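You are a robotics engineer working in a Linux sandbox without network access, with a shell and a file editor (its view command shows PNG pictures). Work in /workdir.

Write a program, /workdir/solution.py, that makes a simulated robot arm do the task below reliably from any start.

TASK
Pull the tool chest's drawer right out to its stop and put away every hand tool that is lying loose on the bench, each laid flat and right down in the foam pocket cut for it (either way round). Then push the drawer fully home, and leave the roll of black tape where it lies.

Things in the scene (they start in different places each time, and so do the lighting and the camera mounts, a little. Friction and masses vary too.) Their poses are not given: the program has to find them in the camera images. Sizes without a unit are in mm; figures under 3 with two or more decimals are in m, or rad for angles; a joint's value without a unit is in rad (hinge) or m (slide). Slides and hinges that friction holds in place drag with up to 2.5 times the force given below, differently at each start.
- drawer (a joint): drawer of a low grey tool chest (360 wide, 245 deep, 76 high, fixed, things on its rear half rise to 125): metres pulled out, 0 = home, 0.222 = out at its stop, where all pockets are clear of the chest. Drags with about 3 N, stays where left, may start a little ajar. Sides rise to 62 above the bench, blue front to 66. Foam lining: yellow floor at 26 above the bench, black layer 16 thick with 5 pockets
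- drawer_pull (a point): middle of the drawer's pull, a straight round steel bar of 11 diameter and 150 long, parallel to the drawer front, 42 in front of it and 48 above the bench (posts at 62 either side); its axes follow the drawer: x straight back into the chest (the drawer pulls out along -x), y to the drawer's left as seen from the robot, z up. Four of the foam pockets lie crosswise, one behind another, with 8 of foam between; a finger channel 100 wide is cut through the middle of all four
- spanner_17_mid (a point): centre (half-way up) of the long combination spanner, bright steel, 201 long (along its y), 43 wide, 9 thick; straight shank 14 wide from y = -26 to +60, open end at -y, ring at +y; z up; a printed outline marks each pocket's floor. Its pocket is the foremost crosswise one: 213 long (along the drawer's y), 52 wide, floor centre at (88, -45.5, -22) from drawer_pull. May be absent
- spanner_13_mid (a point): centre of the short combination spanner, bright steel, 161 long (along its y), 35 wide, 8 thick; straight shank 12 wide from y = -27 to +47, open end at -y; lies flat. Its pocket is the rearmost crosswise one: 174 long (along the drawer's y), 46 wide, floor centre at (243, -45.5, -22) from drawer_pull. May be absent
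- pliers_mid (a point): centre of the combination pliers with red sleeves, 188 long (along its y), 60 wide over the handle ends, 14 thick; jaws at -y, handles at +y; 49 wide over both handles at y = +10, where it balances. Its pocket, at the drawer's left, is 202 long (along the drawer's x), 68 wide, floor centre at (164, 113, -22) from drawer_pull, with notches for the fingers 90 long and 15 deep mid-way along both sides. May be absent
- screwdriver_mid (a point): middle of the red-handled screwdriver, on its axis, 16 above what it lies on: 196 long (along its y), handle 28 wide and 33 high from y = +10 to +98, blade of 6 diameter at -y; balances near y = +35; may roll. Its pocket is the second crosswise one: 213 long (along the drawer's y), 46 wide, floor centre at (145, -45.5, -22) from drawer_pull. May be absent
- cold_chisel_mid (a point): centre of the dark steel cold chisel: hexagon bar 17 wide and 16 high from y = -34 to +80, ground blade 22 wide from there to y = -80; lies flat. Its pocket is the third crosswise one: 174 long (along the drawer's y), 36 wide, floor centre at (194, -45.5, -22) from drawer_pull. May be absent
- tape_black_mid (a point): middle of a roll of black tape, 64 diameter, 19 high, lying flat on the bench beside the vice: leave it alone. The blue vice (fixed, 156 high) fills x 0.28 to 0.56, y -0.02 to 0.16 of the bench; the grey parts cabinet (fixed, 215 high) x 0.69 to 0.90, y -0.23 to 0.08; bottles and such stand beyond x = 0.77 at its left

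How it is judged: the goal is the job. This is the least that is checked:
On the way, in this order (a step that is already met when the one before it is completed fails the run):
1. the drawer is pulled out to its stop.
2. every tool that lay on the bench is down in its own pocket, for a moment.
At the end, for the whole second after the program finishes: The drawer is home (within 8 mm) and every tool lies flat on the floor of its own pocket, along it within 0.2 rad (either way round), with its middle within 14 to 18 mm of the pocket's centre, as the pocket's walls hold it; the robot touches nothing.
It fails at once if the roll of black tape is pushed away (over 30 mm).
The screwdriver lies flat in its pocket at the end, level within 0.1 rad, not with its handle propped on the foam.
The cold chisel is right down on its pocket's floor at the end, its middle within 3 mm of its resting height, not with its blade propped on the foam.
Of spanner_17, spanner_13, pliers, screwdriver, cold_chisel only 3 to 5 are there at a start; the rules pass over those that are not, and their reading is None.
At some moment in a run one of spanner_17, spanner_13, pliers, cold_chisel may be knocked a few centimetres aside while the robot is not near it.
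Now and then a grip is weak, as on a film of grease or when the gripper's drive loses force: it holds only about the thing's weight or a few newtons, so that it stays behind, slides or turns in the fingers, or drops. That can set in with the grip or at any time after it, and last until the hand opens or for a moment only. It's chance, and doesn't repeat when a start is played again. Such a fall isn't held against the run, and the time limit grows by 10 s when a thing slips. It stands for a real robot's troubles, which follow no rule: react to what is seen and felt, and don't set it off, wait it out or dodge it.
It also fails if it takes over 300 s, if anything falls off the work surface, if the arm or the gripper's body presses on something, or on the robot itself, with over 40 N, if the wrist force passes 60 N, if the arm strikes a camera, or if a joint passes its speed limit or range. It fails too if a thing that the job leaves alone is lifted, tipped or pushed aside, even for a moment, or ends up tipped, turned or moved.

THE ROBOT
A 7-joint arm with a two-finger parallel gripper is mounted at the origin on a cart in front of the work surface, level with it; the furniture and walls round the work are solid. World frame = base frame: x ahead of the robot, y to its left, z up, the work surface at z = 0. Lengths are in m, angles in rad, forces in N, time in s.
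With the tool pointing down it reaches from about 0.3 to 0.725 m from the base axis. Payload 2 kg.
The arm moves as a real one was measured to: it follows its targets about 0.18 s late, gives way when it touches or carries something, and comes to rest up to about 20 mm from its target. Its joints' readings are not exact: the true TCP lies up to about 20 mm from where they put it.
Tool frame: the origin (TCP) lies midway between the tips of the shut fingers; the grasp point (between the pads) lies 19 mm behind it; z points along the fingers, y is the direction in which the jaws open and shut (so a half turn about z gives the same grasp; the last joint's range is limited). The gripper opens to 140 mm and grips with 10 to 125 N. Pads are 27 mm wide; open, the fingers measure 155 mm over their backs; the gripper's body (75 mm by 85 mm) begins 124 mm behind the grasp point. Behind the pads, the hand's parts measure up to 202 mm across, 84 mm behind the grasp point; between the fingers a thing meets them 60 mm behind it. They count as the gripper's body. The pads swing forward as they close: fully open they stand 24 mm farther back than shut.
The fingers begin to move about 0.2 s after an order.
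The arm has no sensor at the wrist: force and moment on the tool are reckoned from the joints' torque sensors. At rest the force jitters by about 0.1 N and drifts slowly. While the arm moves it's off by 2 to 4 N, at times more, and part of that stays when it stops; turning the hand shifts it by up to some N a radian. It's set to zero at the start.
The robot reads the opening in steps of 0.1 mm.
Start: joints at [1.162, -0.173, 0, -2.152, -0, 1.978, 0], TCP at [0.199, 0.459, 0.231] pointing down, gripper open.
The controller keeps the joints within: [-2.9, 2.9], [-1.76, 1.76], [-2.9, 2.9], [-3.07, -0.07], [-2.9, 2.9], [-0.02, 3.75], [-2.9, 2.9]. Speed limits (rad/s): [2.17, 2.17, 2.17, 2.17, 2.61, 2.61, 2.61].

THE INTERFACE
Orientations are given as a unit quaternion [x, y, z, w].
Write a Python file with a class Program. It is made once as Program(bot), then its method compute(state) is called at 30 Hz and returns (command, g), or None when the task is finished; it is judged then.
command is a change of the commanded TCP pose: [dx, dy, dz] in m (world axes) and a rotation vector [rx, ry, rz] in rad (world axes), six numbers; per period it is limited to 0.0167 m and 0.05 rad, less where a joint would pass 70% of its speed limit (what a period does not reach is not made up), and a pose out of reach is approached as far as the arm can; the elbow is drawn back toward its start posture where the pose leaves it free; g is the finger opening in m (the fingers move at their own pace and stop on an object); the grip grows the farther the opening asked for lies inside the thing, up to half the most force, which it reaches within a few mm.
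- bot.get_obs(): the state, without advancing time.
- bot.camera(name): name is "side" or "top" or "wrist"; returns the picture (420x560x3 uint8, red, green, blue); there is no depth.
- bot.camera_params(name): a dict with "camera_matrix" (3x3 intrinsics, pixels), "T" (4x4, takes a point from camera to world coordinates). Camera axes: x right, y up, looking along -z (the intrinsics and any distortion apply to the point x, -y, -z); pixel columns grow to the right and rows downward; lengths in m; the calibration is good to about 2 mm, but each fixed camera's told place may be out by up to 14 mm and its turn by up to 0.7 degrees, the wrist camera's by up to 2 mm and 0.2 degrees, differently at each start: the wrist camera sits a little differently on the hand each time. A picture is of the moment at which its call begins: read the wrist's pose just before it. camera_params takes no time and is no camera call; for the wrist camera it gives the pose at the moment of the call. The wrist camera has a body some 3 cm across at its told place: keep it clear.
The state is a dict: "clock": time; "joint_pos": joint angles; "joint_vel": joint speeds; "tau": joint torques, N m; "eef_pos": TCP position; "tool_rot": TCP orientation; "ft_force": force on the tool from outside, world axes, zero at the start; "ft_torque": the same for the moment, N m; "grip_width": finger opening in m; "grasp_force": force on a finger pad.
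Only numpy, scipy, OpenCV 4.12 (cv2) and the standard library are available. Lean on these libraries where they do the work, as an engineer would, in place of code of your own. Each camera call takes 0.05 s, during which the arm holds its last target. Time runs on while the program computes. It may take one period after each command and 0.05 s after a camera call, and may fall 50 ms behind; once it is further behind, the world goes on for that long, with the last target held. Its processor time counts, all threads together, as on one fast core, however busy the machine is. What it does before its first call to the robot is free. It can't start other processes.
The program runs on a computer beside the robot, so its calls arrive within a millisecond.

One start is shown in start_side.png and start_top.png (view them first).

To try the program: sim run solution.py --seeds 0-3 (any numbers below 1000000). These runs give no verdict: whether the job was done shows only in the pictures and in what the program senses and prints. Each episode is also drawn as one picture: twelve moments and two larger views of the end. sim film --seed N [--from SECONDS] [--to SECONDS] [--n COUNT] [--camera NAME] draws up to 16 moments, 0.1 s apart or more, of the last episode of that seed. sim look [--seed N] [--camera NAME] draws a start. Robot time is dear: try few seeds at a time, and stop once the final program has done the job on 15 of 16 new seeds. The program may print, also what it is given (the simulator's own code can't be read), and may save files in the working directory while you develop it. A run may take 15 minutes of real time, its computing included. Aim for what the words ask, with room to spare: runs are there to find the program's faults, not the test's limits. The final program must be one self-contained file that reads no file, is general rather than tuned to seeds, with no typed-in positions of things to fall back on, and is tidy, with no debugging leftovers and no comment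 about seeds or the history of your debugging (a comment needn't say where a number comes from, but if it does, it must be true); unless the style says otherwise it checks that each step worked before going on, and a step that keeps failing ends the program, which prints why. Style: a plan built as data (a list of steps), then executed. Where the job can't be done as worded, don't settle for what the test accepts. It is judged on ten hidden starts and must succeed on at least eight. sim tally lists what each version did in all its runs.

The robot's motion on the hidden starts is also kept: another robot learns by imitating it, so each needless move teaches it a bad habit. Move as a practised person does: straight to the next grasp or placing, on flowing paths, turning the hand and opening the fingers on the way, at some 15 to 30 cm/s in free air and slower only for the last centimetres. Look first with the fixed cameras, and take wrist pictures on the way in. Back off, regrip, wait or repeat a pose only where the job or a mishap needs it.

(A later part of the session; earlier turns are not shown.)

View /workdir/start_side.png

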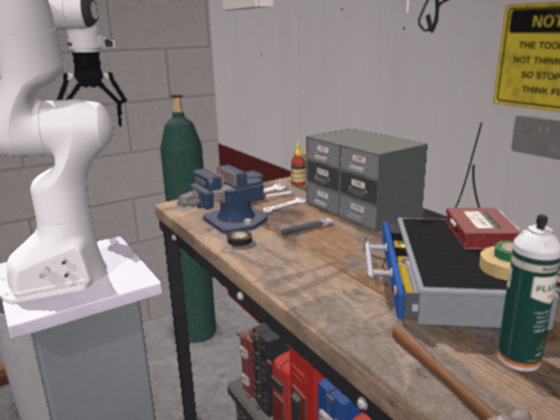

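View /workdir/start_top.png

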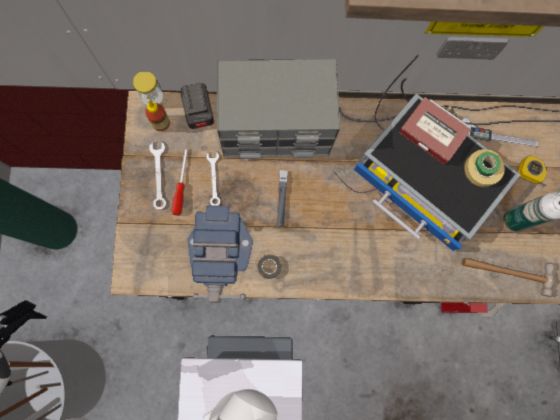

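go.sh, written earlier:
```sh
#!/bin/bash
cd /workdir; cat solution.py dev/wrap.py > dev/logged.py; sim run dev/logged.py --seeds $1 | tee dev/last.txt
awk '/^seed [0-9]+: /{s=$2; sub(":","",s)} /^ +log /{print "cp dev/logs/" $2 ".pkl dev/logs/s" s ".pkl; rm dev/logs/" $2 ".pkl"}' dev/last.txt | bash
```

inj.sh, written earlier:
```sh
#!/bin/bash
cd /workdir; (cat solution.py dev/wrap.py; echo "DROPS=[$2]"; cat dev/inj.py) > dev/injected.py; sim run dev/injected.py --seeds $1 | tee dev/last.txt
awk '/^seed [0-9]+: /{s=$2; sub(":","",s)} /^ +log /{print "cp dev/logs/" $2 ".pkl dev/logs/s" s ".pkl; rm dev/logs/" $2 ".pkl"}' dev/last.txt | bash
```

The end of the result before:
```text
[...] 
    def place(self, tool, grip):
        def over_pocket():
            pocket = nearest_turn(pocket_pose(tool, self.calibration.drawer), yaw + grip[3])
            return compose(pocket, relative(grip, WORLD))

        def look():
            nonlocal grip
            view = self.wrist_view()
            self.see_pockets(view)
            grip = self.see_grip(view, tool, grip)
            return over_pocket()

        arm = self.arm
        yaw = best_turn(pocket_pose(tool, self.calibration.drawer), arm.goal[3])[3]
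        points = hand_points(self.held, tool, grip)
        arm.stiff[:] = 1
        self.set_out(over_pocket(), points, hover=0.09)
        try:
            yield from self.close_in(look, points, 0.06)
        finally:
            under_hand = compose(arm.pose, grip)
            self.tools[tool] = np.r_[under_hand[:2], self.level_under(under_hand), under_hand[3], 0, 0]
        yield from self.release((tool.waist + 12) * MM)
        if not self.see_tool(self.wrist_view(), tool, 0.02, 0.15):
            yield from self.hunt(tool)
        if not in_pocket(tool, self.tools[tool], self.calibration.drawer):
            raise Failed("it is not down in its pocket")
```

```bash
cd /workdir && sim tally; cat dev/go.sh dev/inj.sh; ls pics | tail; cat dev/logged.py
```

View /workdir/pics/film_18_11.png

```text
version 1, dev/p0.py: 2 runs, on seeds 0-1; peak wrist force 0 N, highest fall 0 mm, largest shift of a thing to be left alone 0 mm
version 2, dev/p1.py: 1 runs, on seeds 9; peak wrist force 2 N, highest fall 0 mm, largest shift of a thing to be left alone 0 mm
version 3, dev/p2.py: 1 runs, on seeds 9; peak wrist force 16 N, highest fall 0 mm, largest shift of a thing to be left alone 0 mm
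version 4, dev/logged.py: 1 runs, on seeds 9; peak wrist force 15 N, highest fall 0 mm, largest shift of a thing to be left alone 0 mm
version 5, dev/logged.py: 4 runs, on seeds 0-3; peak wrist force 19 N, highest fall 0 mm, largest shift of a thing to be left alone 0 mm
version 6, dev/logged.py: 4 runs, on seeds 4-7; peak wrist force 46 N, highest fall 6 mm, largest shift of a thing to be left alone 0 mm
version 7, dev/logged.py: 3 runs, on seeds 4-5,7; peak wrist force 20 N, highest fall 0 mm, largest shift of a thing to be left alone 0 mm
version 8, dev/injected.py: 1 runs, on seeds 77; peak wrist force 20 N, highest fall 190 mm, largest shift of a thing to be left alone 0 mm
version 9, dev/injected.py: 1 runs, on seeds 11; peak wrist force 44 N, highest fall 137 mm, largest shift of a thing to be left alone 0 mm
The program as it stands hasn't run.
#!/bin/bash
cd /workdir; cat solution.py dev/wrap.py > dev/logged.py; sim run dev/logged.py --seeds $1 | tee dev/last.txt
awk '/^seed [0-9]+: /{s=$2; sub(":","",s)} /^ +log /{print "cp dev/logs/" $2 ".pkl dev/logs/s" s ".pkl; rm dev/logs/" $2 ".pkl"}' dev/last.txt | bash
#!/bin/bash
cd /workdir; (cat solution.py dev/wrap.py; echo "DROPS=[$2]"; cat dev/inj.py) > dev/injected.py; sim run dev/injected.py --seeds $1 | tee dev/last.txt
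awk '/^seed [0-9]+: /{s=$2; sub(":","",s)} /^ +log /{print "cp dev/logs/" $2 ".pkl dev/logs/s" s ".pkl; rm dev/logs/" $2 ".pkl"}' dev/last.txt | bash
look_2.png
look_3.png
look_4.png
look_5.png
look_6.png
look_7.png
look_8.png
look_9.png
part_0_77.png
part_1_77.png
"""Open the tool chest's drawer, lay each loose tool in its pocket, shut the drawer.

The top camera says roughly where things are. On the way in to each grasp or placing,
the thing's outline is fitted to wrist pictures and the motion is corrected in flight.
The pictures of the drawer also reveal the errors in the arm's joint readings.

A pose is [x, y, z, yaw]; that of a thing seen by a camera has pitch and roll added.
"""
from dataclasses import dataclass
from typing import Callable

import cv2
import numpy as np
from scipy.signal import lfilter
from scipy.spatial import ConvexHull
from scipy.spatial.transform import Rotation

cv2.setNumThreads(1)

MM = 0.001
UP = np.array([0.0, 0.0, 1.0, 0.0])
FLIP = Rotation.from_euler("x", np.pi)      # from upright to the tool frame of a hand that points down


def turn(angle):
    c, s = np.cos(angle), np.sin(angle)
    return np.array([[c, -s, 0.0], [s, c, 0.0], [0.0, 0.0, 1.0]])


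def compose(frame, local):
    """The pose that is `local` in `frame`."""
    return np.r_[frame[:3] + turn(frame[3]) @ local[:3], frame[3] + local[3]]


def relative(frame, pose):
    """`pose` as seen from `frame`."""
    return np.r_[turn(-frame[3]) @ (pose[:3] - frame[:3]), pose[3] - frame[3]]


def wrap(angle, period=2 * np.pi):
    return (angle + period / 2) % period - period / 2


# ---------------------------------------------------------------- outlines

# An ink weighs log red, green and blue so that a material outshines what lies round it.
STEEL, RED, DARK, YELLOW, BLUE, MAT = range(6)
INKS = np.array([[-0.9, 0.0, 1.6], [1.0, -1.0, 0.0], [-1.8, 0.0, 1.4],
                 [0.2, 0.4, -0.4], [-0.6, 0.0, 0.6], [0.0, -0.4, 0.0]], np.float32)


def edge(ink, corners, height, far_height=None, step=4.0):
    """Sample a polyline (mm) that has `ink` on its left.

    Rows: x, y, z seen from the outer side, z seen from the inner side, outward normal, ink.
    """
    corners = np.asarray(corners, float)
    run = np.r_[0, np.cumsum(np.linalg.norm(np.diff(corners, axis=0), axis=1))]
    count = max(1, round(run[-1] / step))
    at = (np.arange(count) + 0.5) * run[-1] / count
    xy = np.c_[np.interp(at, run, corners[:, 0]), np.interp(at, run, corners[:, 1])]
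    along = np.diff(corners, axis=0)[np.searchsorted(run, at) - 1]
    along /= np.linalg.norm(along, axis=1, keepdims=True)
    heights = np.tile([height, height if far_height is None else far_height], (count, 1))
    return np.c_[xy * MM, heights * MM, along[:, 1], -along[:, 0], np.full(count, ink)]


def arc(x, radius, start, stop):
    angles = np.radians(np.linspace(start, stop, 24))
    return np.c_[x + radius * np.cos(angles), radius * np.sin(angles)]


def both_sides(*edges):
    """Edges together with their mirror images in the x axis."""
    half = np.vstack(edges)
    return np.vstack([half, half * [1, -1, 1, 1, 1, -1, 1]])


def spanner_outline(length, head, ring, shank, top):
    jaw, end = 0.58 * head, length / 2
    centre = end - 0.82 * head
    return both_sides(
        edge(STEEL, arc(centre, head, 42, 128), top, step=2.5),
        edge(STEEL, [(centre - 0.3 * head, jaw), (end - 2, jaw)], top, step=3),
        edge(STEEL, [(centre - 0.42 * head, 0), (centre - 0.36 * head, 0.8 * jaw)], top, step=3),
        edge(STEEL, [(centre - 1.5 * head, shank), (2.2 * ring - end, shank)], top, step=7),
        edge(STEEL, arc(ring - end, ring, 35, 180), top, step=2.5),
        edge(STEEL, arc(ring - end, 0.61 * ring, 180, 0), top, step=2.5))


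def pliers_outline():
    return both_sides(
        edge(STEEL, [(94.2, 1), (93.2, 4.8), (78, 9.4), (64, 12.5), (23, 11.2)], 10),
        edge(RED, [(20, 14.9), (-1, 23), (-25, 28), (-49, 30.3), (-69, 28.8), (-91, 23.7)], 7, step=6),
        edge(RED, [(-93.8, 21), (-92.4, 13)], 7, step=2),
        edge(RED, [(-91, 11.6), (-69, 16.2), (-49, 17.8), (-25, 15.8), (-1, 10.6), (16, 4)], 7, step=6),
        edge(RED, [(20.5, 4), (22, 11)], 10, step=2))


def screwdriver_outline():
    return both_sides(
        edge(STEEL, [(92, 0), (92, 1.5)], 16, step=0.7),
        edge(STEEL, [(88, 2.8), (0, 2.8)], 16, step=7),
        edge(RED, [(-5, 3), (-6, 7), (-14, 11.5), (-28, 10.5), (-56, 14.3), (-88, 14.3), (-97, 10)], 16),
        edge(RED, [(-98, 8), (-98, 0)], 16, step=1.5))


def chisel_outline():
    return both_sides(
        edge(STEEL, [(80, 0), (80, 9)], 8, step=2),
        edge(STEEL, [(78, 10.6), (49, 10.2)], 10),
        edge(STEEL, [(46, 7), (46, 0)], 14, step=2),
        edge(DARK, [(32, 9.2), (-75, 9.2)], 8),
        edge(DARK, [(-80, 5.5), (-80, 0)], 8, step=1.2))


@dataclass(frozen=True, eq=False)
class Tool:
    """A tool's frame is under its middle, with x toward its working end. Sizes in mm."""
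    name: str
    outline: np.ndarray
    length: float
    width: float
    hold: float         # x at which it is gripped
    waist: float        # its width between the pads
    tips: float         # height of the fingertips over what it lies on
    pocket: tuple       # x, y (from the pull), length, width
    crosswise: bool = True
    match: float = 0.6  # least score that counts as found


TOOLS = [
    Tool("long spanner", spanner_outline(201, 21.5, 17, 7, 8), 201, 43, 2, 14, 0, (88, -45.5, 213, 52)),
    Tool("screwdriver", screwdriver_outline(), 196, 28, -30, 28, 4, (145, -45.5, 213, 46)),
    Tool("cold chisel", chisel_outline(), 160, 22, -2, 17, 1, (194, -45.5, 174, 36), match=0.7),
    Tool("short spanner", spanner_outline(160, 17.2, 13.8, 5.5, 7), 161, 35, 2, 12, 0, (243, -45.5, 174, 46)),
    Tool("pliers", pliers_outline(), 188, 60, -3, 52, 0, (164, 113, 202, 68), crosswise=False),
]

# The drawer's frame is on the bench under the middle of the pull, x into the chest.
# The chest's frame is the drawer's when that is home.
TRAVEL, PULL_HEIGHT, FLOOR_HEIGHT = 222 * MM, 48 * MM, 26 * MM


def pockets_outline():
    """The yellow floor ends at the foot of a wall that faces the camera, else at the wall's upper edge."""
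    walls = []
    for tool in TOOLS:
        x, y, length, width = tool.pocket
        gap, side, end = 53, width / 2, length / 2
        for way in (1, -1):
            corners = way * np.array([(gap, -side), (end, -side), (end, side), (gap, side)])
            corners = corners @ turn(np.pi / 2 * tool.crosswise)[:2, :2].T + (x, y)
            walls.append(edge(YELLOW, corners, 40, 26.4, step=6))
    walls = np.vstack(walls)
    return walls[walls[:, 0] > 70 * MM]         # the drawer's front often hides the foremost walls


POCKETS = pockets_outline()
PULL = both_sides(
    edge(STEEL, [(5.5, 0), (5.5, 54)], 48, step=6),
    edge(STEEL, [(8, 57.5), (34, 57.5)], 48),
    edge(STEEL, [(34, 66.5), (8, 66.5)], 48),
    edge(STEEL, arc(0, 5.5, 0, 180) + (0, 75), 48, step=2),
    edge(STEEL, [(-5.5, 74), (-5.5, 0)], 48, step=6),
    edge(BLUE, [(53.5, 0), (53.5, 168)], 65, step=12),
    edge(BLUE, [(52, 175), (44, 175)], 65, step=3))
CHEST = both_sides(edge(MAT, [(170, 169), (61, 169), (61, 0)], 76, step=8))


# ------------------------------------------------------------------ vision

def placed(points, pose):
    """Points of a thing's frame in the world."""
    return points @ Rotation.from_euler("ZYX", pose[3:]).as_matrix().T + pose[:3]


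def hand_mask(shape, opening):
    """The pixels of a wrist picture that the hand leaves free."""
    free = np.full(shape, 1, np.uint8)
    spread = opening / MM
    left = np.array([(261, 229), (270, 286), (252, 328), (246, 425), (-99, 425), (-99, 430), (-20, 425),
                     (186, 278), (214, 277), (216, 257), (236, 256), (243, 229)], float)
    left[:, 0] -= spread * np.array([0.8, 0.98, 1.1, 1.05, 0, 0, 1.3, 1.05, 1.2, 1.2, 1.05, 0.8])
    right = np.array([(254, 229), (240, 268), (245, 290), (222, 350), (214, 425), (640, 425), (530, 425),
                      (320, 277), (288, 277), (272, 257), (273, 229)], float)
    right[:, 0] += spread * np.array([0.82, 1.1, 1.1, 1.15, 1.2, 0, 1.3, 1.05, 1.05, 1.05, 0.82])
    for finger in (left, right):
        cv2.fillPoly(free, [finger.round().astype(np.int32)], 0)
    free[400:] = 0
    return free


@dataclass
class Fit:
    pose: np.ndarray
    covariance: np.ndarray
    score: float        # share of the visible outline that is found in the picture


class View:
    """One picture with its camera; finds outlines in it."""
    LOG = np.log(np.arange(256, dtype=np.float32) + 20)
    CONTRAST, DIRECTIONS = 0.1, 16

    def __init__(self, image, matrix, camera, free=None):
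        self.picture, self.image = image, cv2.LUT(image, self.LOG)
        self.matrix, self.camera = matrix, camera
        self.free = np.ones(image.shape[:2], np.uint8) if free is None else free

    def project(self, points):
        local = (points - self.camera[:3, 3]) @ self.camera[:3, :3] * [1, -1, -1]
        return local[..., :2] / np.maximum(local[..., 2:], 0.01) * np.diag(self.matrix)[:2] + self.matrix[:2, 2]

    def fill(self, mask, corners, pose, value):
        cv2.fillPoly(mask, [self.project(placed(np.array(corners) * MM, pose)).round().astype(np.int32)], value)
        return mask

    def hide_tool(self, tool, pose):
        x, y = tool.length / 2, tool.waist / 2 + 3
        self.fill(self.free, [(-x, -y, 8), (x, -y, 8), (x, y, 8), (-x, y, 8)], pose, 0)

    def hide_fixtures(self):
        """Leave out the vice and the face of the parts cabinet, as seen from above."""
        near_vice = self.fill(np.zeros_like(self.free), [(280, -20, 100), (575, -20, 100), (575, 170, 100), (280, 170, 100)],
                              np.zeros(6), 1)
        bluish = (self.image[..., 2] - self.image[..., 0] > 0.1) * near_vice
        self.free[cv2.morphologyEx(bluish, cv2.MORPH_CLOSE, np.ones((9, 9))) > 0] = 0
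        self.fill(self.free, [(700, -230, 0), (700, 55, 0), (800, 55, 215), (800, -230, 215)], np.zeros(6), 0)

    def hide_chest(self, drawer):
        self.fill(self.free, [(-10, -190, 60), (550, -190, 60), (550, 190, 60), (-10, 190, 60)], drawer, 0)

    def hide_prints(self, drawer):
        """Grey the drawer's floor so that the printed outlines vanish. Red stays red."""
        inside = self.fill(np.zeros_like(self.free), [(54, -165, 42), (290, -165, 42), (290, 165, 42), (54, 165, 42)],
                           drawer, 1)
        grey = cv2.transform(self.picture, np.array([[0, 0.735, 0.265]]))
        red = cv2.add(grey, cv2.transform(self.picture, np.array([[1, -1.3, 0]])))
        self.image = cv2.LUT(cv2.copyTo(cv2.merge([red, grey, grey]), inside, self.picture.copy()), self.LOG)
        return self

    def sample(self, pixels):
        """Log colours at the pixels, and whether they are in view."""
        pixels = pixels.astype(np.float32)
        return (cv2.remap(self.image, pixels, None, cv2.INTER_LINEAR, borderMode=cv2.BORDER_REPLICATE),
                cv2.remap(self.free, pixels, None, cv2.INTER_NEAREST) > 0)

    def points(self, outline, pose):
        """The outline in its own frame, at the heights at which this camera sees it."""
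        eye = relative(pose, np.r_[self.camera[:3, 3], 0])[:2]
        outside = ((eye - outline[:, :2]) * outline[:, 4:6]).sum(axis=1) > 0
        return np.c_[outline[:, :2], np.where(outside, outline[:, 2], outline[:, 3])]

    def search(self, outline, centre, reach, yaws, cell):
        """The best few coarse poses within `reach` (x, y) of `centre`, by oriented edge matching."""
        pad = int(np.linalg.norm(outline[:, :2], axis=1).max() / cell) + 2
        half = np.ceil(np.broadcast_to(reach, 2) / cell).astype(int)
        axes = [centre[i] + cell * np.arange(-half[i] - pad, half[i] + pad + 1) for i in (0, 1)]
        grid = np.stack(np.meshgrid(*axes, [centre[2] + outline[:, 3].mean()], indexing="ij"), axis=-1)
        colours, free = self.sample(self.project(grid[:, :, 0]))
        free = cv2.erode(free.astype(np.uint8), None) > 0
        responses = {}
        for ink in np.unique(outline[:, 6]).astype(int):
            shade = colours @ INKS[ink] / (-4 * self.CONTRAST)
            gx, gy = cv2.Sobel(shade, -1, 0, 1), cv2.Sobel(shade, -1, 1, 0)
            scale = 1 / np.maximum(cv2.magnitude(gx, gy), 1.5)
            for k in range(self.DIRECTIONS):
                angle = 2 * np.pi * k / self.DIRECTIONS
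                along = np.maximum((gx * float(np.cos(angle)) + gy * float(np.sin(angle))) * scale, 0)
                responses[ink, k] = np.where(free, 100 * along * along * along, 35).astype(np.int16)
        rows, columns = 2 * half + 1
        outline = outline[::max(1, len(outline) // 60)]
        found = []
        for yaw in yaws:
            cells = np.round(outline[:, :2] @ turn(yaw)[:2, :2].T / cell).astype(int) + pad
            facing = np.round((np.arctan2(outline[:, 5], outline[:, 4]) + yaw) / (2 * np.pi) * self.DIRECTIONS)
            total = np.zeros((rows, columns), np.int16)
            for (i, j), ink, k in zip(cells.tolist(), outline[:, 6].tolist(), (facing % self.DIRECTIONS).tolist()):
                total += responses[ink, k][i:i + rows, j:j + columns]
            i, j = np.unravel_index(total.argmax(), total.shape)
< truncated lines 308-790 >
...s pose if it is found within `reach` and `swing` of the last one."""
        known, slack = self.tools[tool], FLAT
        if tool in self.handled:
            view.hide_prints(self.calibration.drawer)
            slack = ASKEW
        if reach > 0.05:
            for other, pose in (self.tools | self.stowed).items():
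                if other is not tool:
                    view.hide_tool(other, pose)
        fits = [view.find(tool.outline, np.r_[known[:2], height], reach, yaws_near(known[3], swing), 2.5 * MM, slack)
                for height in heights or [known[2]]]
        fits = [fit for fit in fits if fit.score >= tool.match and self.could_rest(fit.pose)]
        if fits:
            self.tools[tool] = max(fits, key=lambda fit: fit.score).pose
        return bool(fits)

    def could_rest(self, pose):
        """Whether a tool could lie there: on the bench or on something, not in mid-air or inside the cabinet."""
        def gap(box):
            return distances(pose[None], np.zeros((1, 3)), box).item()

        support = max([0] + [box[3] for box in self.obstacles() if gap(box) < 0.06])
        return -0.015 < pose[2] < support + 0.03 and pose[0] > 0.29 and gap(CABINET) > 0.01 and gap(BOTTLES) > 0.01

    def see_grip(self, view, tool, grip):
        """The tool's pose in the hand; the last one if it is not found."""
        view.hide_prints(self.calibration.drawer)
        view.camera = self.calibration.camera_in_hand(view.state, view.told)
        fit = view.find(tool.outline, grip, (0.045, 0.004), yaws_near(grip[3], 0.05), 2 * MM, GRIPPED)
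        return np.r_[fit.pose[:2], grip[2], fit.pose[3:]] if fit.score >= MATCH - 0.1 else grip

    # Moving

    def until(self, done):
        """Let time pass, watching the grip and the force on the hand."""
        arm, pressed = self.arm, 0
        while not done():
            yield
            if self.held and arm.state["grip_width"] < 0.35 * self.held:
                arm.halt()
                raise Failed("it slipped out of the fingers")
            pressed = pressed + 1 if np.linalg.norm(arm.state["ft_force"]) > 20 and arm.stiff.all() else 0
            if pressed > 1:
                away = np.r_[arm.state["ft_force"] / np.linalg.norm(arm.state["ft_force"]), 0]
                arm.relax()
                arm.follow([(arm.goal + 0.015 * away, DESCENT)])
                while arm.time < arm.end:
                    yield
                raise Failed("the hand ran into something")

    def wait(self, seconds):
        end = self.arm.time + seconds
        yield from self.until(lambda: self.arm.time >= end)

    def arrive(self, early=0.0, unless=lambda: False):
        yield from self.until(lambda: self.arm.time >= self.arm.end - early or unless())

    def obstacles(self):
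        drawer, front = self.calibration.drawer, 0.054 + self.drawer_out
        return [VICE, CABINET, BOTTLES,
                (drawer, (0.042, front), (-0.175, 0.175), 0.066),
                (drawer, (front, front + 0.245), (-0.18, 0.18), 0.076),
                (drawer, (front + 0.12, front + 0.245), (-0.18, 0.18), 0.125)]

    def set_out(self, goal, points, hover=0.1):
        """Start for the goal over the obstacles, to come straight down on it."""
        start = self.arm.goal
        if (np.abs(start - goal)[[0, 1, 3]] < (0.008, 0.008, 0.08)).all():
            legs = [(np.r_[goal[:2], max(start[2], goal[2] + 0.028), goal[3]], DESCENT)]
        else:
            legs = route(start, goal, points, self.obstacles(), hover)
        self.arm.follow(legs + [(goal + 0.028 * UP, DESCENT), (goal, CREEP)])

    def shape_hand(self, opening):
        """Set the fingers for the next grasp, once they are clear of what they have let go."""
        arm = self.arm
        if opening != arm.opening:
            yield from self.arrive(early=2 * BLEND, unless=lambda: arm.pose[2] > 0.055)
            arm.opening = opening

    def close_in(self, look, points, height):
        """Go on to the goal, and correct it by `look` on nearing it and at `height` above it."""
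        arm, seen = self.arm, False
        yield from self.arrive(unless=lambda: np.linalg.norm((arm.pose - arm.goal)[[0, 1, 3]] * (1, 1, 0.15)) < 0.05)
        for above in (np.inf, height):
            yield from self.arrive(unless=lambda: arm.pose[2] - arm.goal[2] < above)
            goal = look()
            if goal is None and not seen:
                arm.halt()
                yield from self.wait(0.5)
                goal = look()
                if goal is None:
                    raise Failed("it is not where it was thought to be")
                self.set_out(hand_yaw(goal, arm.goal[3]), points, hover=0.07)
            elif goal is not None:
                goal = hand_yaw(goal, arm.goal[3])
                if (np.abs(goal - arm.goal) < np.array([0.035, 0.035, 0.03, 0.2]) / (1 + 2 * seen)).all():
                    arm.steer(goal)
                else:
                    arm.halt()
                    self.set_out(goal, points, hover=0.07)
            seen = True
            yield from self.wait(0.25)
        yield from self.arrive(early=0.1)
        arm.stiff[2] = 0

    def grip(self, width):
        """Shut the fingers and tell whether they hold something of that width."""
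        arm = self.arm
        arm.opening = 0.0
        yield from self.wait(0.25)
        arm.stiff[:] = 0
        end = arm.time + 0.35
        yield from self.until(lambda: arm.state["grasp_force"] > 20 or arm.time > end)
        yield
        return 0.35 * width < arm.state["grip_width"] < width + 0.008

    def release(self, opening, rise=0.065):
        """Open the fingers and start upward; returns as the hand comes free."""
        self.held, self.arm.opening = None, opening
        yield from self.wait(0.2)
        self.arm.follow([(self.arm.goal + rise * UP, DESCENT)])
        self.arm.stiff[:] = 1
        yield from self.wait(0.22)

    # The drawer

    def take_pull(self):
        def pull():
            return compose(self.calibration.drawer, np.array([0, 0, PULL_HEIGHT - 0.015, np.pi / 2]))

        def look():
            view = self.wrist_view()
            if not self.see_drawer(view, PULL, 0.05):
                return None
            self.see_gap(view)
            return pull()

        points = hand_points(PULL_OPENING)
        self.set_out(hand_yaw(pull(), self.arm.goal[3]), points, hover=0.11)
        yield from self.shape_hand(PULL_OPENING)
        yield from self.close_in(look, points, 0.07)
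        if not (yield from self.grip(0.011)):
            yield from self.release(PULL_OPENING)
            raise Failed("the fingers missed the pull")

    def slide_drawer(self, target):
        """Move the drawer by its pull until it is felt to stop, and see that it is `target` out."""
        arm = self.arm
        yield from self.take_pull()
        drawer, out, start = self.calibration.drawer, self.drawer_out, arm.pose
        along = np.r_[turn(drawer[3])[:, 0], 0] * (-1 if target else 1)
        distance = abs(out - target)
        arm.follow([(arm.goal + distance * along, DESCENT), (arm.goal + (distance + 0.06) * along, CREEP)])
        arm.stiff[3:5] = 1
        trail, stopped = [], False
        while not stopped and arm.time < arm.end:
            yield
            trail.append((arm.pose - start) @ along)
            stopped = len(trail) > 25 and trail[-1] - trail[-6] < MM and arm.state["ft_force"] @ along[:3] < -10
        arm.relax()
        self.calibration.drawer_moved(drawer + np.r_[trail[-1] * along, 0, 0])
        yield from self.release(PULL_OPENING)
        view = self.wrist_view()
        if not self.see_drawer(view, PULL, 0.04):
            yield from self.arrive()
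            view = self.wrist_view()
            if not self.see_drawer(view, PULL, 0.2):
                raise Failed("the pull is not to be seen")
        self.drawer_out = out - relative(drawer, self.calibration.drawer)[0]
        tolerance = 0.003 if self.see_gap(view) else 0.012
        if not stopped or abs(self.drawer_out - target) > tolerance:
            raise Failed(f"the drawer is {self.drawer_out / MM:.0f} mm out and has not come to its stop")
        self.drawer_out = target

    def open_drawer(self):
        expected = compose(self.calibration.drawer, np.array([self.drawer_out - TRAVEL, 0, 0, 0]))
        yield from self.slide_drawer(TRAVEL)
        shift = np.r_[self.calibration.drawer[:2] - expected[:2], np.zeros(4)]
        self.top_error += shift
        for pose in self.tools.values():
            pose += shift

    def shut_drawer(self):
        yield from self.slide_drawer(0.0)
        yield from self.arrive(early=-LAG)

    # The tools

    def put_away(self, tool):
        if tool in self.tried:
            yield from self.hunt(tool)
        else:
            self.check_from_above(tool)
        self.tried.add(tool)
        if self.drawer_out < TRAVEL - 0.012:
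            yield from self.slide_drawer(TRAVEL)
        grip = yield from self.pick(tool)
        yield from self.place(tool, grip)
        self.stowed[tool] = self.tools.pop(tool)

    def check_from_above(self, tool):
        """The tool may have been knocked since it was last seen."""
        view = self.top_view()
        view.hide_fixtures()
        self.see_tool(view, tool, 0.11, 0.9)

    def check_bench(self):
        """Steps for any tool that the first look missed."""
        missing = [tool for tool in TOOLS if tool not in self.stowed]
        if missing:
            view = self.top_view()
            view.hide_chest(self.calibration.drawer)
            self.tools = find_tools(view, missing, margin=0.15)
            yield
        return self.tool_steps()

    def hunt(self, tool):
        """Find a tool that has got away: from here, from above where it was lost, then with the arm aside."""
        arm, lost = self.arm, self.tools[tool]
        arm.opening = (tool.waist + FINGER_ROOM) * MM
        yield from self.wait(0.4)
        above = np.r_[lost[:2] * min(1, 0.6 / np.linalg.norm(lost[:2])), 0.24, 0]
        aside = np.array([0.4, -0.4 if lost[1] > -0.15 else 0.2, 0.2, 0])
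        for vantage in (None, above, aside):
            if vantage is not None:
                arm.follow(route(arm.goal, vantage, hand_points(arm.opening), self.obstacles(), 0))
                yield from self.arrive()
            view = self.top_view() if vantage is aside else self.wrist_view()
            if self.see_tool(view, tool, 0.03, 0.3) or self.see_tool(view, tool, 0.2, np.pi, heights=(0, 0.035, 0.13)):
                arm.sense(self.bot.get_obs())
                return
        raise Failed("it is nowhere to be seen")

    def pick(self, tool):
        """Take the tool; returns its pose in the hand."""
        def grasp():
            pose = self.tools[tool]
            x, y, z = placed(np.array([tool.hold, 0, tool.tips]) * MM, pose)
            return np.array([x, y, max(z, 0), pose[3]])

        def look():
            view = self.wrist_view()
            return grasp() if self.see_tool(view, tool, 0.03, 0.15) or self.see_tool(view, tool, 0.12, np.pi) else None

        arm, opening = self.arm, (tool.waist + FINGER_ROOM) * MM
        points = hand_points(opening)
        self.set_out(hand_yaw(grasp(), np.arctan2(*grasp()[1::-1])), points)
        yield from self.shape_hand(opening)
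        if not self.handled and arm.pose[1] < -0.15:        # the first chance to calibrate on the pockets
            yield from self.arrive(unless=lambda: arm.pose[2] > 0.092)
            self.see_pockets(self.wrist_view())
        yield from self.close_in(look, points, 0.07)
        self.handled.add(tool)
        if not (yield from self.grip(tool.waist * MM)):
            blocked = arm.pose[2] > arm.goal[2] + 0.004 or arm.state["grip_width"] > tool.waist * MM
            yield from self.release(opening, rise=0.04)
            raise Crowded("something is in the way of the fingers") if blocked else Failed("the fingers missed it")
        self.held = arm.state["grip_width"]
        x, _, z, yaw = relative(arm.pose, self.tools[tool])
        return np.array([x, 0, z, np.pi * round(yaw / np.pi), self.tools[tool][4], 0])

    def place(self, tool, grip):
        def over_pocket():
            pocket = pocket_pose(tool, self.calibration.drawer)
            pocket[3] = yaw + grip[3] + wrap(pocket[3] - yaw - grip[3], np.pi)
            return compose(pocket, relative(grip, WORLD))

        def look():
            nonlocal grip
            view = self.wrist_view()
            self.see_pockets(view)
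            grip = self.see_grip(view, tool, grip)
            return over_pocket()

        arm = self.arm
        yaw = hand_yaw(pocket_pose(tool, self.calibration.drawer), arm.goal[3])[3]
        points = hand_points(self.held, tool, grip)
        arm.stiff[:] = 1
        self.set_out(over_pocket(), points, hover=0.09)
        try:
            yield from self.close_in(look, points, 0.06)
        finally:
            under_hand = compose(arm.pose, grip)
            x, y = relative(self.calibration.drawer, under_hand)[:2]
            self.tools[tool] = np.r_[under_hand[:2], FLOOR_HEIGHT * (x > 0.04 and abs(y) < 0.175), under_hand[3], 0, 0]
        yield from self.release((tool.waist + 12) * MM)
        if not self.see_tool(self.wrist_view(), tool, 0.02, 0.15):
            yield from self.hunt(tool)
        if not in_pocket(tool, self.tools[tool], self.calibration.drawer):
            raise Failed("it is not down in its pocket")

# ---- development logging
import pickle as _p, os as _os, time as _time
_L={'log':[],'fits':[],'ims':[]}
_Base=Program
_find=View.find;_init=View.__init__
def __i(s,*a,**k):
    _init(s,*a,**k);s.n=len(_L['ims']);_L['ims'].append((_L.get('t'),s.picture,s.matrix,s.camera.copy(),s.free.copy()))
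def __f(s,outline,centre,reach,yaws,cell,slack,**k):
    t=_time.process_time();f=_find(s,outline,centre,reach,yaws,cell,slack,**k)
    nm=next((T.name for T in TOOLS if T.outline is outline),'pull' if outline is PULL else 'chest' if outline is CHEST else 'pockets')
    _L['fits'].append(dict(t=_L.get('t'),n=s.n,name=nm,pose=f.pose.copy(),score=f.score,px=s.project(placed(s.points(outline,f.pose),f.pose)),cpu=_time.process_time()-t,centre=np.array(centre),cam=s.camera.copy(),reach=reach,slack=slack))
    return f
View.__init__=__i;View.find=__f
class Program(_Base):
    def compute(s,st):
        _L['t']=st['clock']
        try: r=super().compute(st)
        except Exception:
            import traceback;print(traceback.format_exc());r=None
        a=s.arm
        _L['log'].append((st,a.pose.copy(),a.error.copy(),a.at(a.time),a.opening,None if r is None else r[0],s.calibration.estimate.copy(),getattr(s,'drawer_out',0),a.goal))
        if r is None or st['clock']>200:
            _L['top']=s.bot.camera('top')
            h=int(abs(_L['ims'][0][3][0,3])*1e6)
            _p.dump(_L,open(f'/workdir/dev/logs/{h}.pkl','wb'));print('log',h);return None
        return r
```

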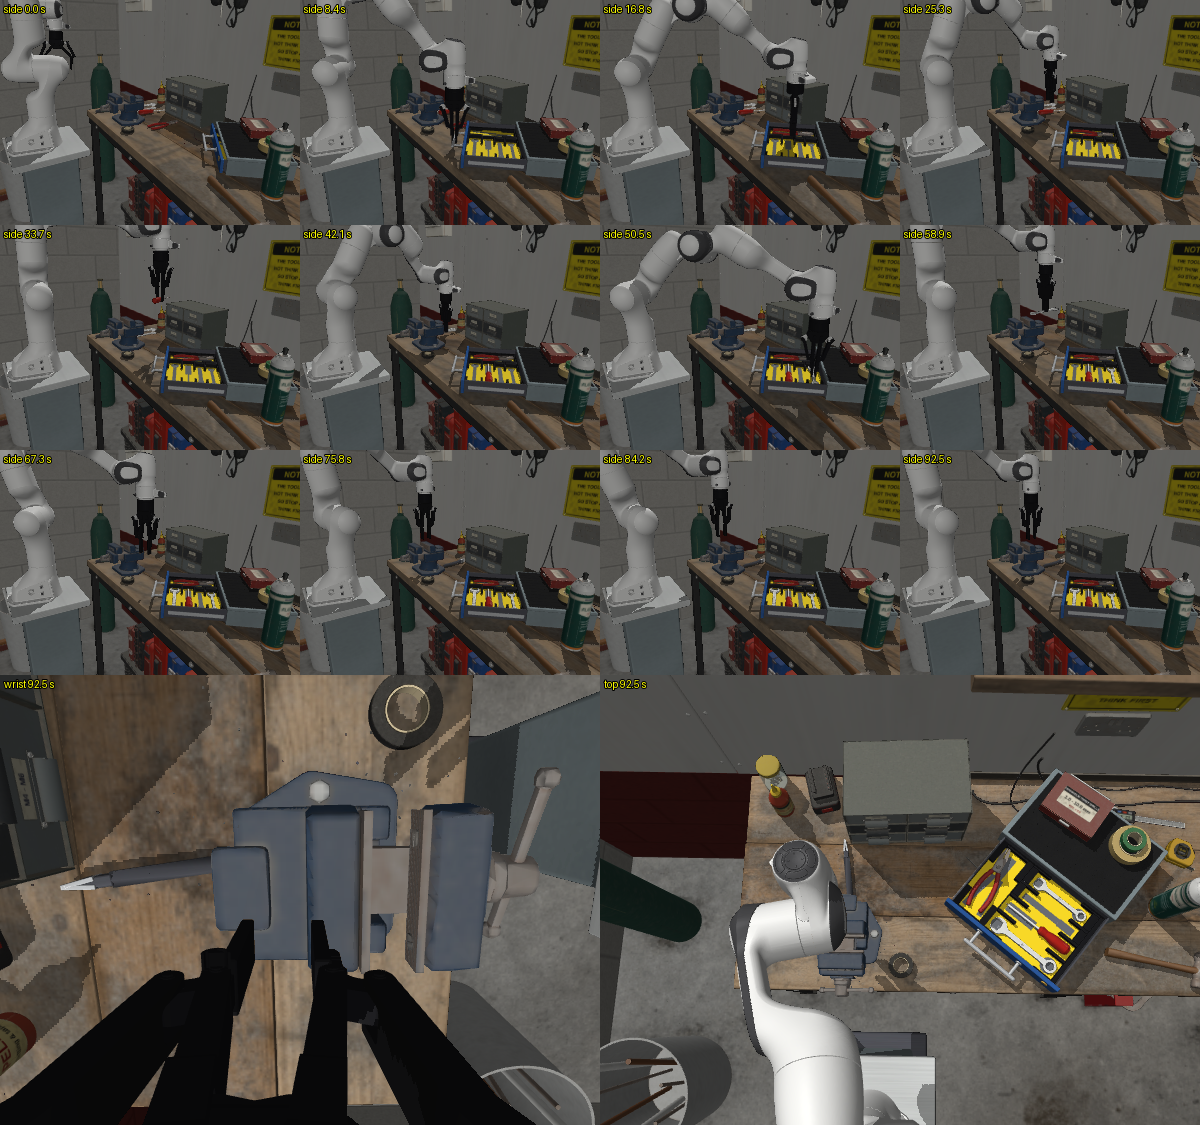

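```bash
cd /workdir/dev && cat rep.py | head -60; cat inj.py; python3 rep.py 11 56 80 | head -80
```

```text
from u import *
import sys
L=loadlog(sys.argv[1]);a,b=(float(sys.argv[2]),float(sys.argv[3])) if len(sys.argv)>2 else (0,999)
for f in L['fits']:
    if a<=f['t']<=b: print(f"{f['t']:5.1f} #{f['n']:2d} {f['name']:13s} {f['score']:.2f}",(f['pose'][:3]*1000).round(1),f['pose'][3:].round(3),'d',((f['pose'][:3]-f['centre'][:3])*1000).round(1),f"{f['cpu']*1000:.0f}ms")
log=[l for l in L['log'] if a<=l[0]['clock']<=b];print('cal',log[-1][6][:13],'out',log[-1][7])
t=np.array([l[0]['clock'] for l in log]);P=np.array([l[1] for l in log]);E=np.array([l[2] for l in log])
plot(t,[('pose',P[:,:3]),('speed',np.linalg.norm(np.gradient([l[0]['eef_pos'] for l in log],t,axis=0),axis=1)),('err',np.clip(E[:,:3]*1000,-10,10)),('rot',np.clip(E[:,3:],-.04,.04)),('F',[l[0]['ft_force'] for l in log]),('g',[[l[4],l[0]['grip_width'],l[0]['grasp_force']/1000] for l in log])],'/workdir/dev/b.png',H=220)
I=[]
for n,(tt,im,K,T,free) in enumerate(L['ims']):
    if not a<=tt<=b: continue
    im=im[...,::-1].copy()
    for f in L['fits']:
        if f['n']==n:
            for p in f['px']: cv2.circle(im,(int(p[0]*16),int(p[1]*16)),16,(0,200,0) if f['score']>.6 else (255,0,255),-1,cv2.LINE_AA,4)
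    cv2.putText(im,f'#{n} {tt:.1f}',(5,22),0,.8,(0,255,255),2);I.append(im)
c=3 if len(I)<=12 else 5
I+=[I[0]*0]*(-len(I)%c);M=np.vstack([np.hstack(I[j:j+c]) for j in range(0,len(I),c)])
cv2.imwrite('/workdir/dev/a.png',M if c==3 else cv2.resize(M,None,fx=.7,fy=.7,interpolation=cv2.INTER_AREA))

_Log=Program
class Program(_Log):
    k=0;until_=0;done_=set()
    def compute(s,st):
        r=super().compute(st)
        if r is None: return r
        if s.held and len(s.stowed) not in s.done_ and len(s.stowed)<len(DROPS):
            d=DROPS[len(s.stowed)]
            if d is not None and (s.arm.pose[2]>.1 and s.arm.pose[1]<d if d>-1 else np.linalg.norm((s.arm.pose-s.arm.goal)[:2])<-d-1):
                s.done_.add(len(s.stowed));s.until_=st['clock']+.12;s.g_=s.held+.015;print('inject',round(st['clock'],1),s.arm.pose.round(3))
        return (r[0],s.g_) if st['clock']<s.until_ else r
 60.1 #44 long spanner  0.97 [ 474.2 -147.5    2.9] [ 0.514 -0.     0.004] d [4.9 9.1 2.9] 16ms
 60.9 #45 long spanner  0.80 [ 473.2 -146.4    3. ] [0.526 0.006 0.003] d [-1.1  1.1  0.1] 16ms
 61.3 #46 long spanner  0.92 [ 473.2 -145.4   -2.4] [0.521 0.047 0.005] d [ 0.1  1.  -5.4] 15ms
 64.1 #47 pockets       0.63 [ 390.  -295.    -5.3] [-0.696 -0.013 -0.002] d [-2.6 -4.5 -5.3] 20ms
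 64.1 #47 long spanner  0.64 [-2.2 -0.8 -3. ] [-0.    -0.012  0.002] d [ 0.5 -0.8  0.1] 8ms
 64.4 #48 pockets       0.96 [ 389.9 -293.8   -3.2] [-0.696 -0.011  0.006] d [ 0.2  1.1 -3.2] 25ms
 64.4 #48 long spanner  0.64 [-2.1 -0.4 -3. ] [-0.     0.01   0.001] d [0.1 0.2 0. ] 8ms
 65.7 #49 long spanner  0.79 [ 427.5 -384.5   22.3] [0.876 0.029 0.001] d [-0.4  0.2 -3.7] 16ms
 65.7 #50 cold chisel   0.98 [418.9 268.5   0. ] [-0.09 -0.   -0.  ] d [-0.1 -0.   0. ] 36ms
 68.9 #51 cold chisel   0.94 [423.6 267.6  -0. ] [-0.11 -0.   -0.  ] d [ 4.8 -1.  -0. ] 12ms
 69.3 #52 cold chisel   0.98 [423.7 267.   -0. ] [-0.105 -0.     0.   ] d [ 0.1 -0.6  0. ] 15ms
 73.0 #53 cold chisel   0.59 [461.4  26.3   2.4] [-0.063  0.007  0.001] d [ 9.4 -4.5  2.4] 16ms
 73.0 #53 cold chisel   0.71 [462.8 118.3  -6.2] [1.554 0.058 0.001] d [10.8 87.4 -6.2] 88ms
 73.0 #53 cold chisel   0.67 [459.4 119.6   9.3] [ 1.586 -0.072  0.017] d [  7.4  88.8 -25.7] 80ms
 73.0 #53 cold chisel   0.64 [ 483.9 -148.1  149.8] [ 0.839  0.066 -0.016] d [  31.9 -179.    19.8] 88ms
 74.7 #54 cold chisel   0.57 [450.8  88.8  -6.2] [1.547 0.001 0.   ] d [-12.  -29.5   0. ] 12ms
 74.7 #54 cold chisel   0.55 [505.2  87.  -11.4] [ 1.539  0.068 -0.001] d [ 42.5 -31.3  -5.3] 64ms
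 75.3 #55 cold chisel   0.42 [434.7 108.3  -6.2] [ 1.554 -0.    -0.   ] d [-28.1 -10.    0. ] 12ms
 75.3 #55 cold chisel   0.72 [363.5  89.8  -8.2] [-1.601  0.093 -0.012] d [-99.2 -28.5  -2. ] 56ms
 78.0 #56 cold chisel   0.74 [353.5  91.9  -5.5] [-1.609 -0.213  0.007] d [-10.    2.1   2.6] 15ms
 78.0 #57 cold chisel   0.74 [353.4  91.3  -1.9] [-1.612 -0.237  0.005] d [-0.1 -0.6  3.6] 13ms
cal [ 0.0002  0.006  -0.0022 -0.006   0.0188 -0.0092 -0.0111  0.0024  0.0012  0.0004 -0.0005  0.0003  0.0003] out 0.222
```

View /workdir/dev/a.png

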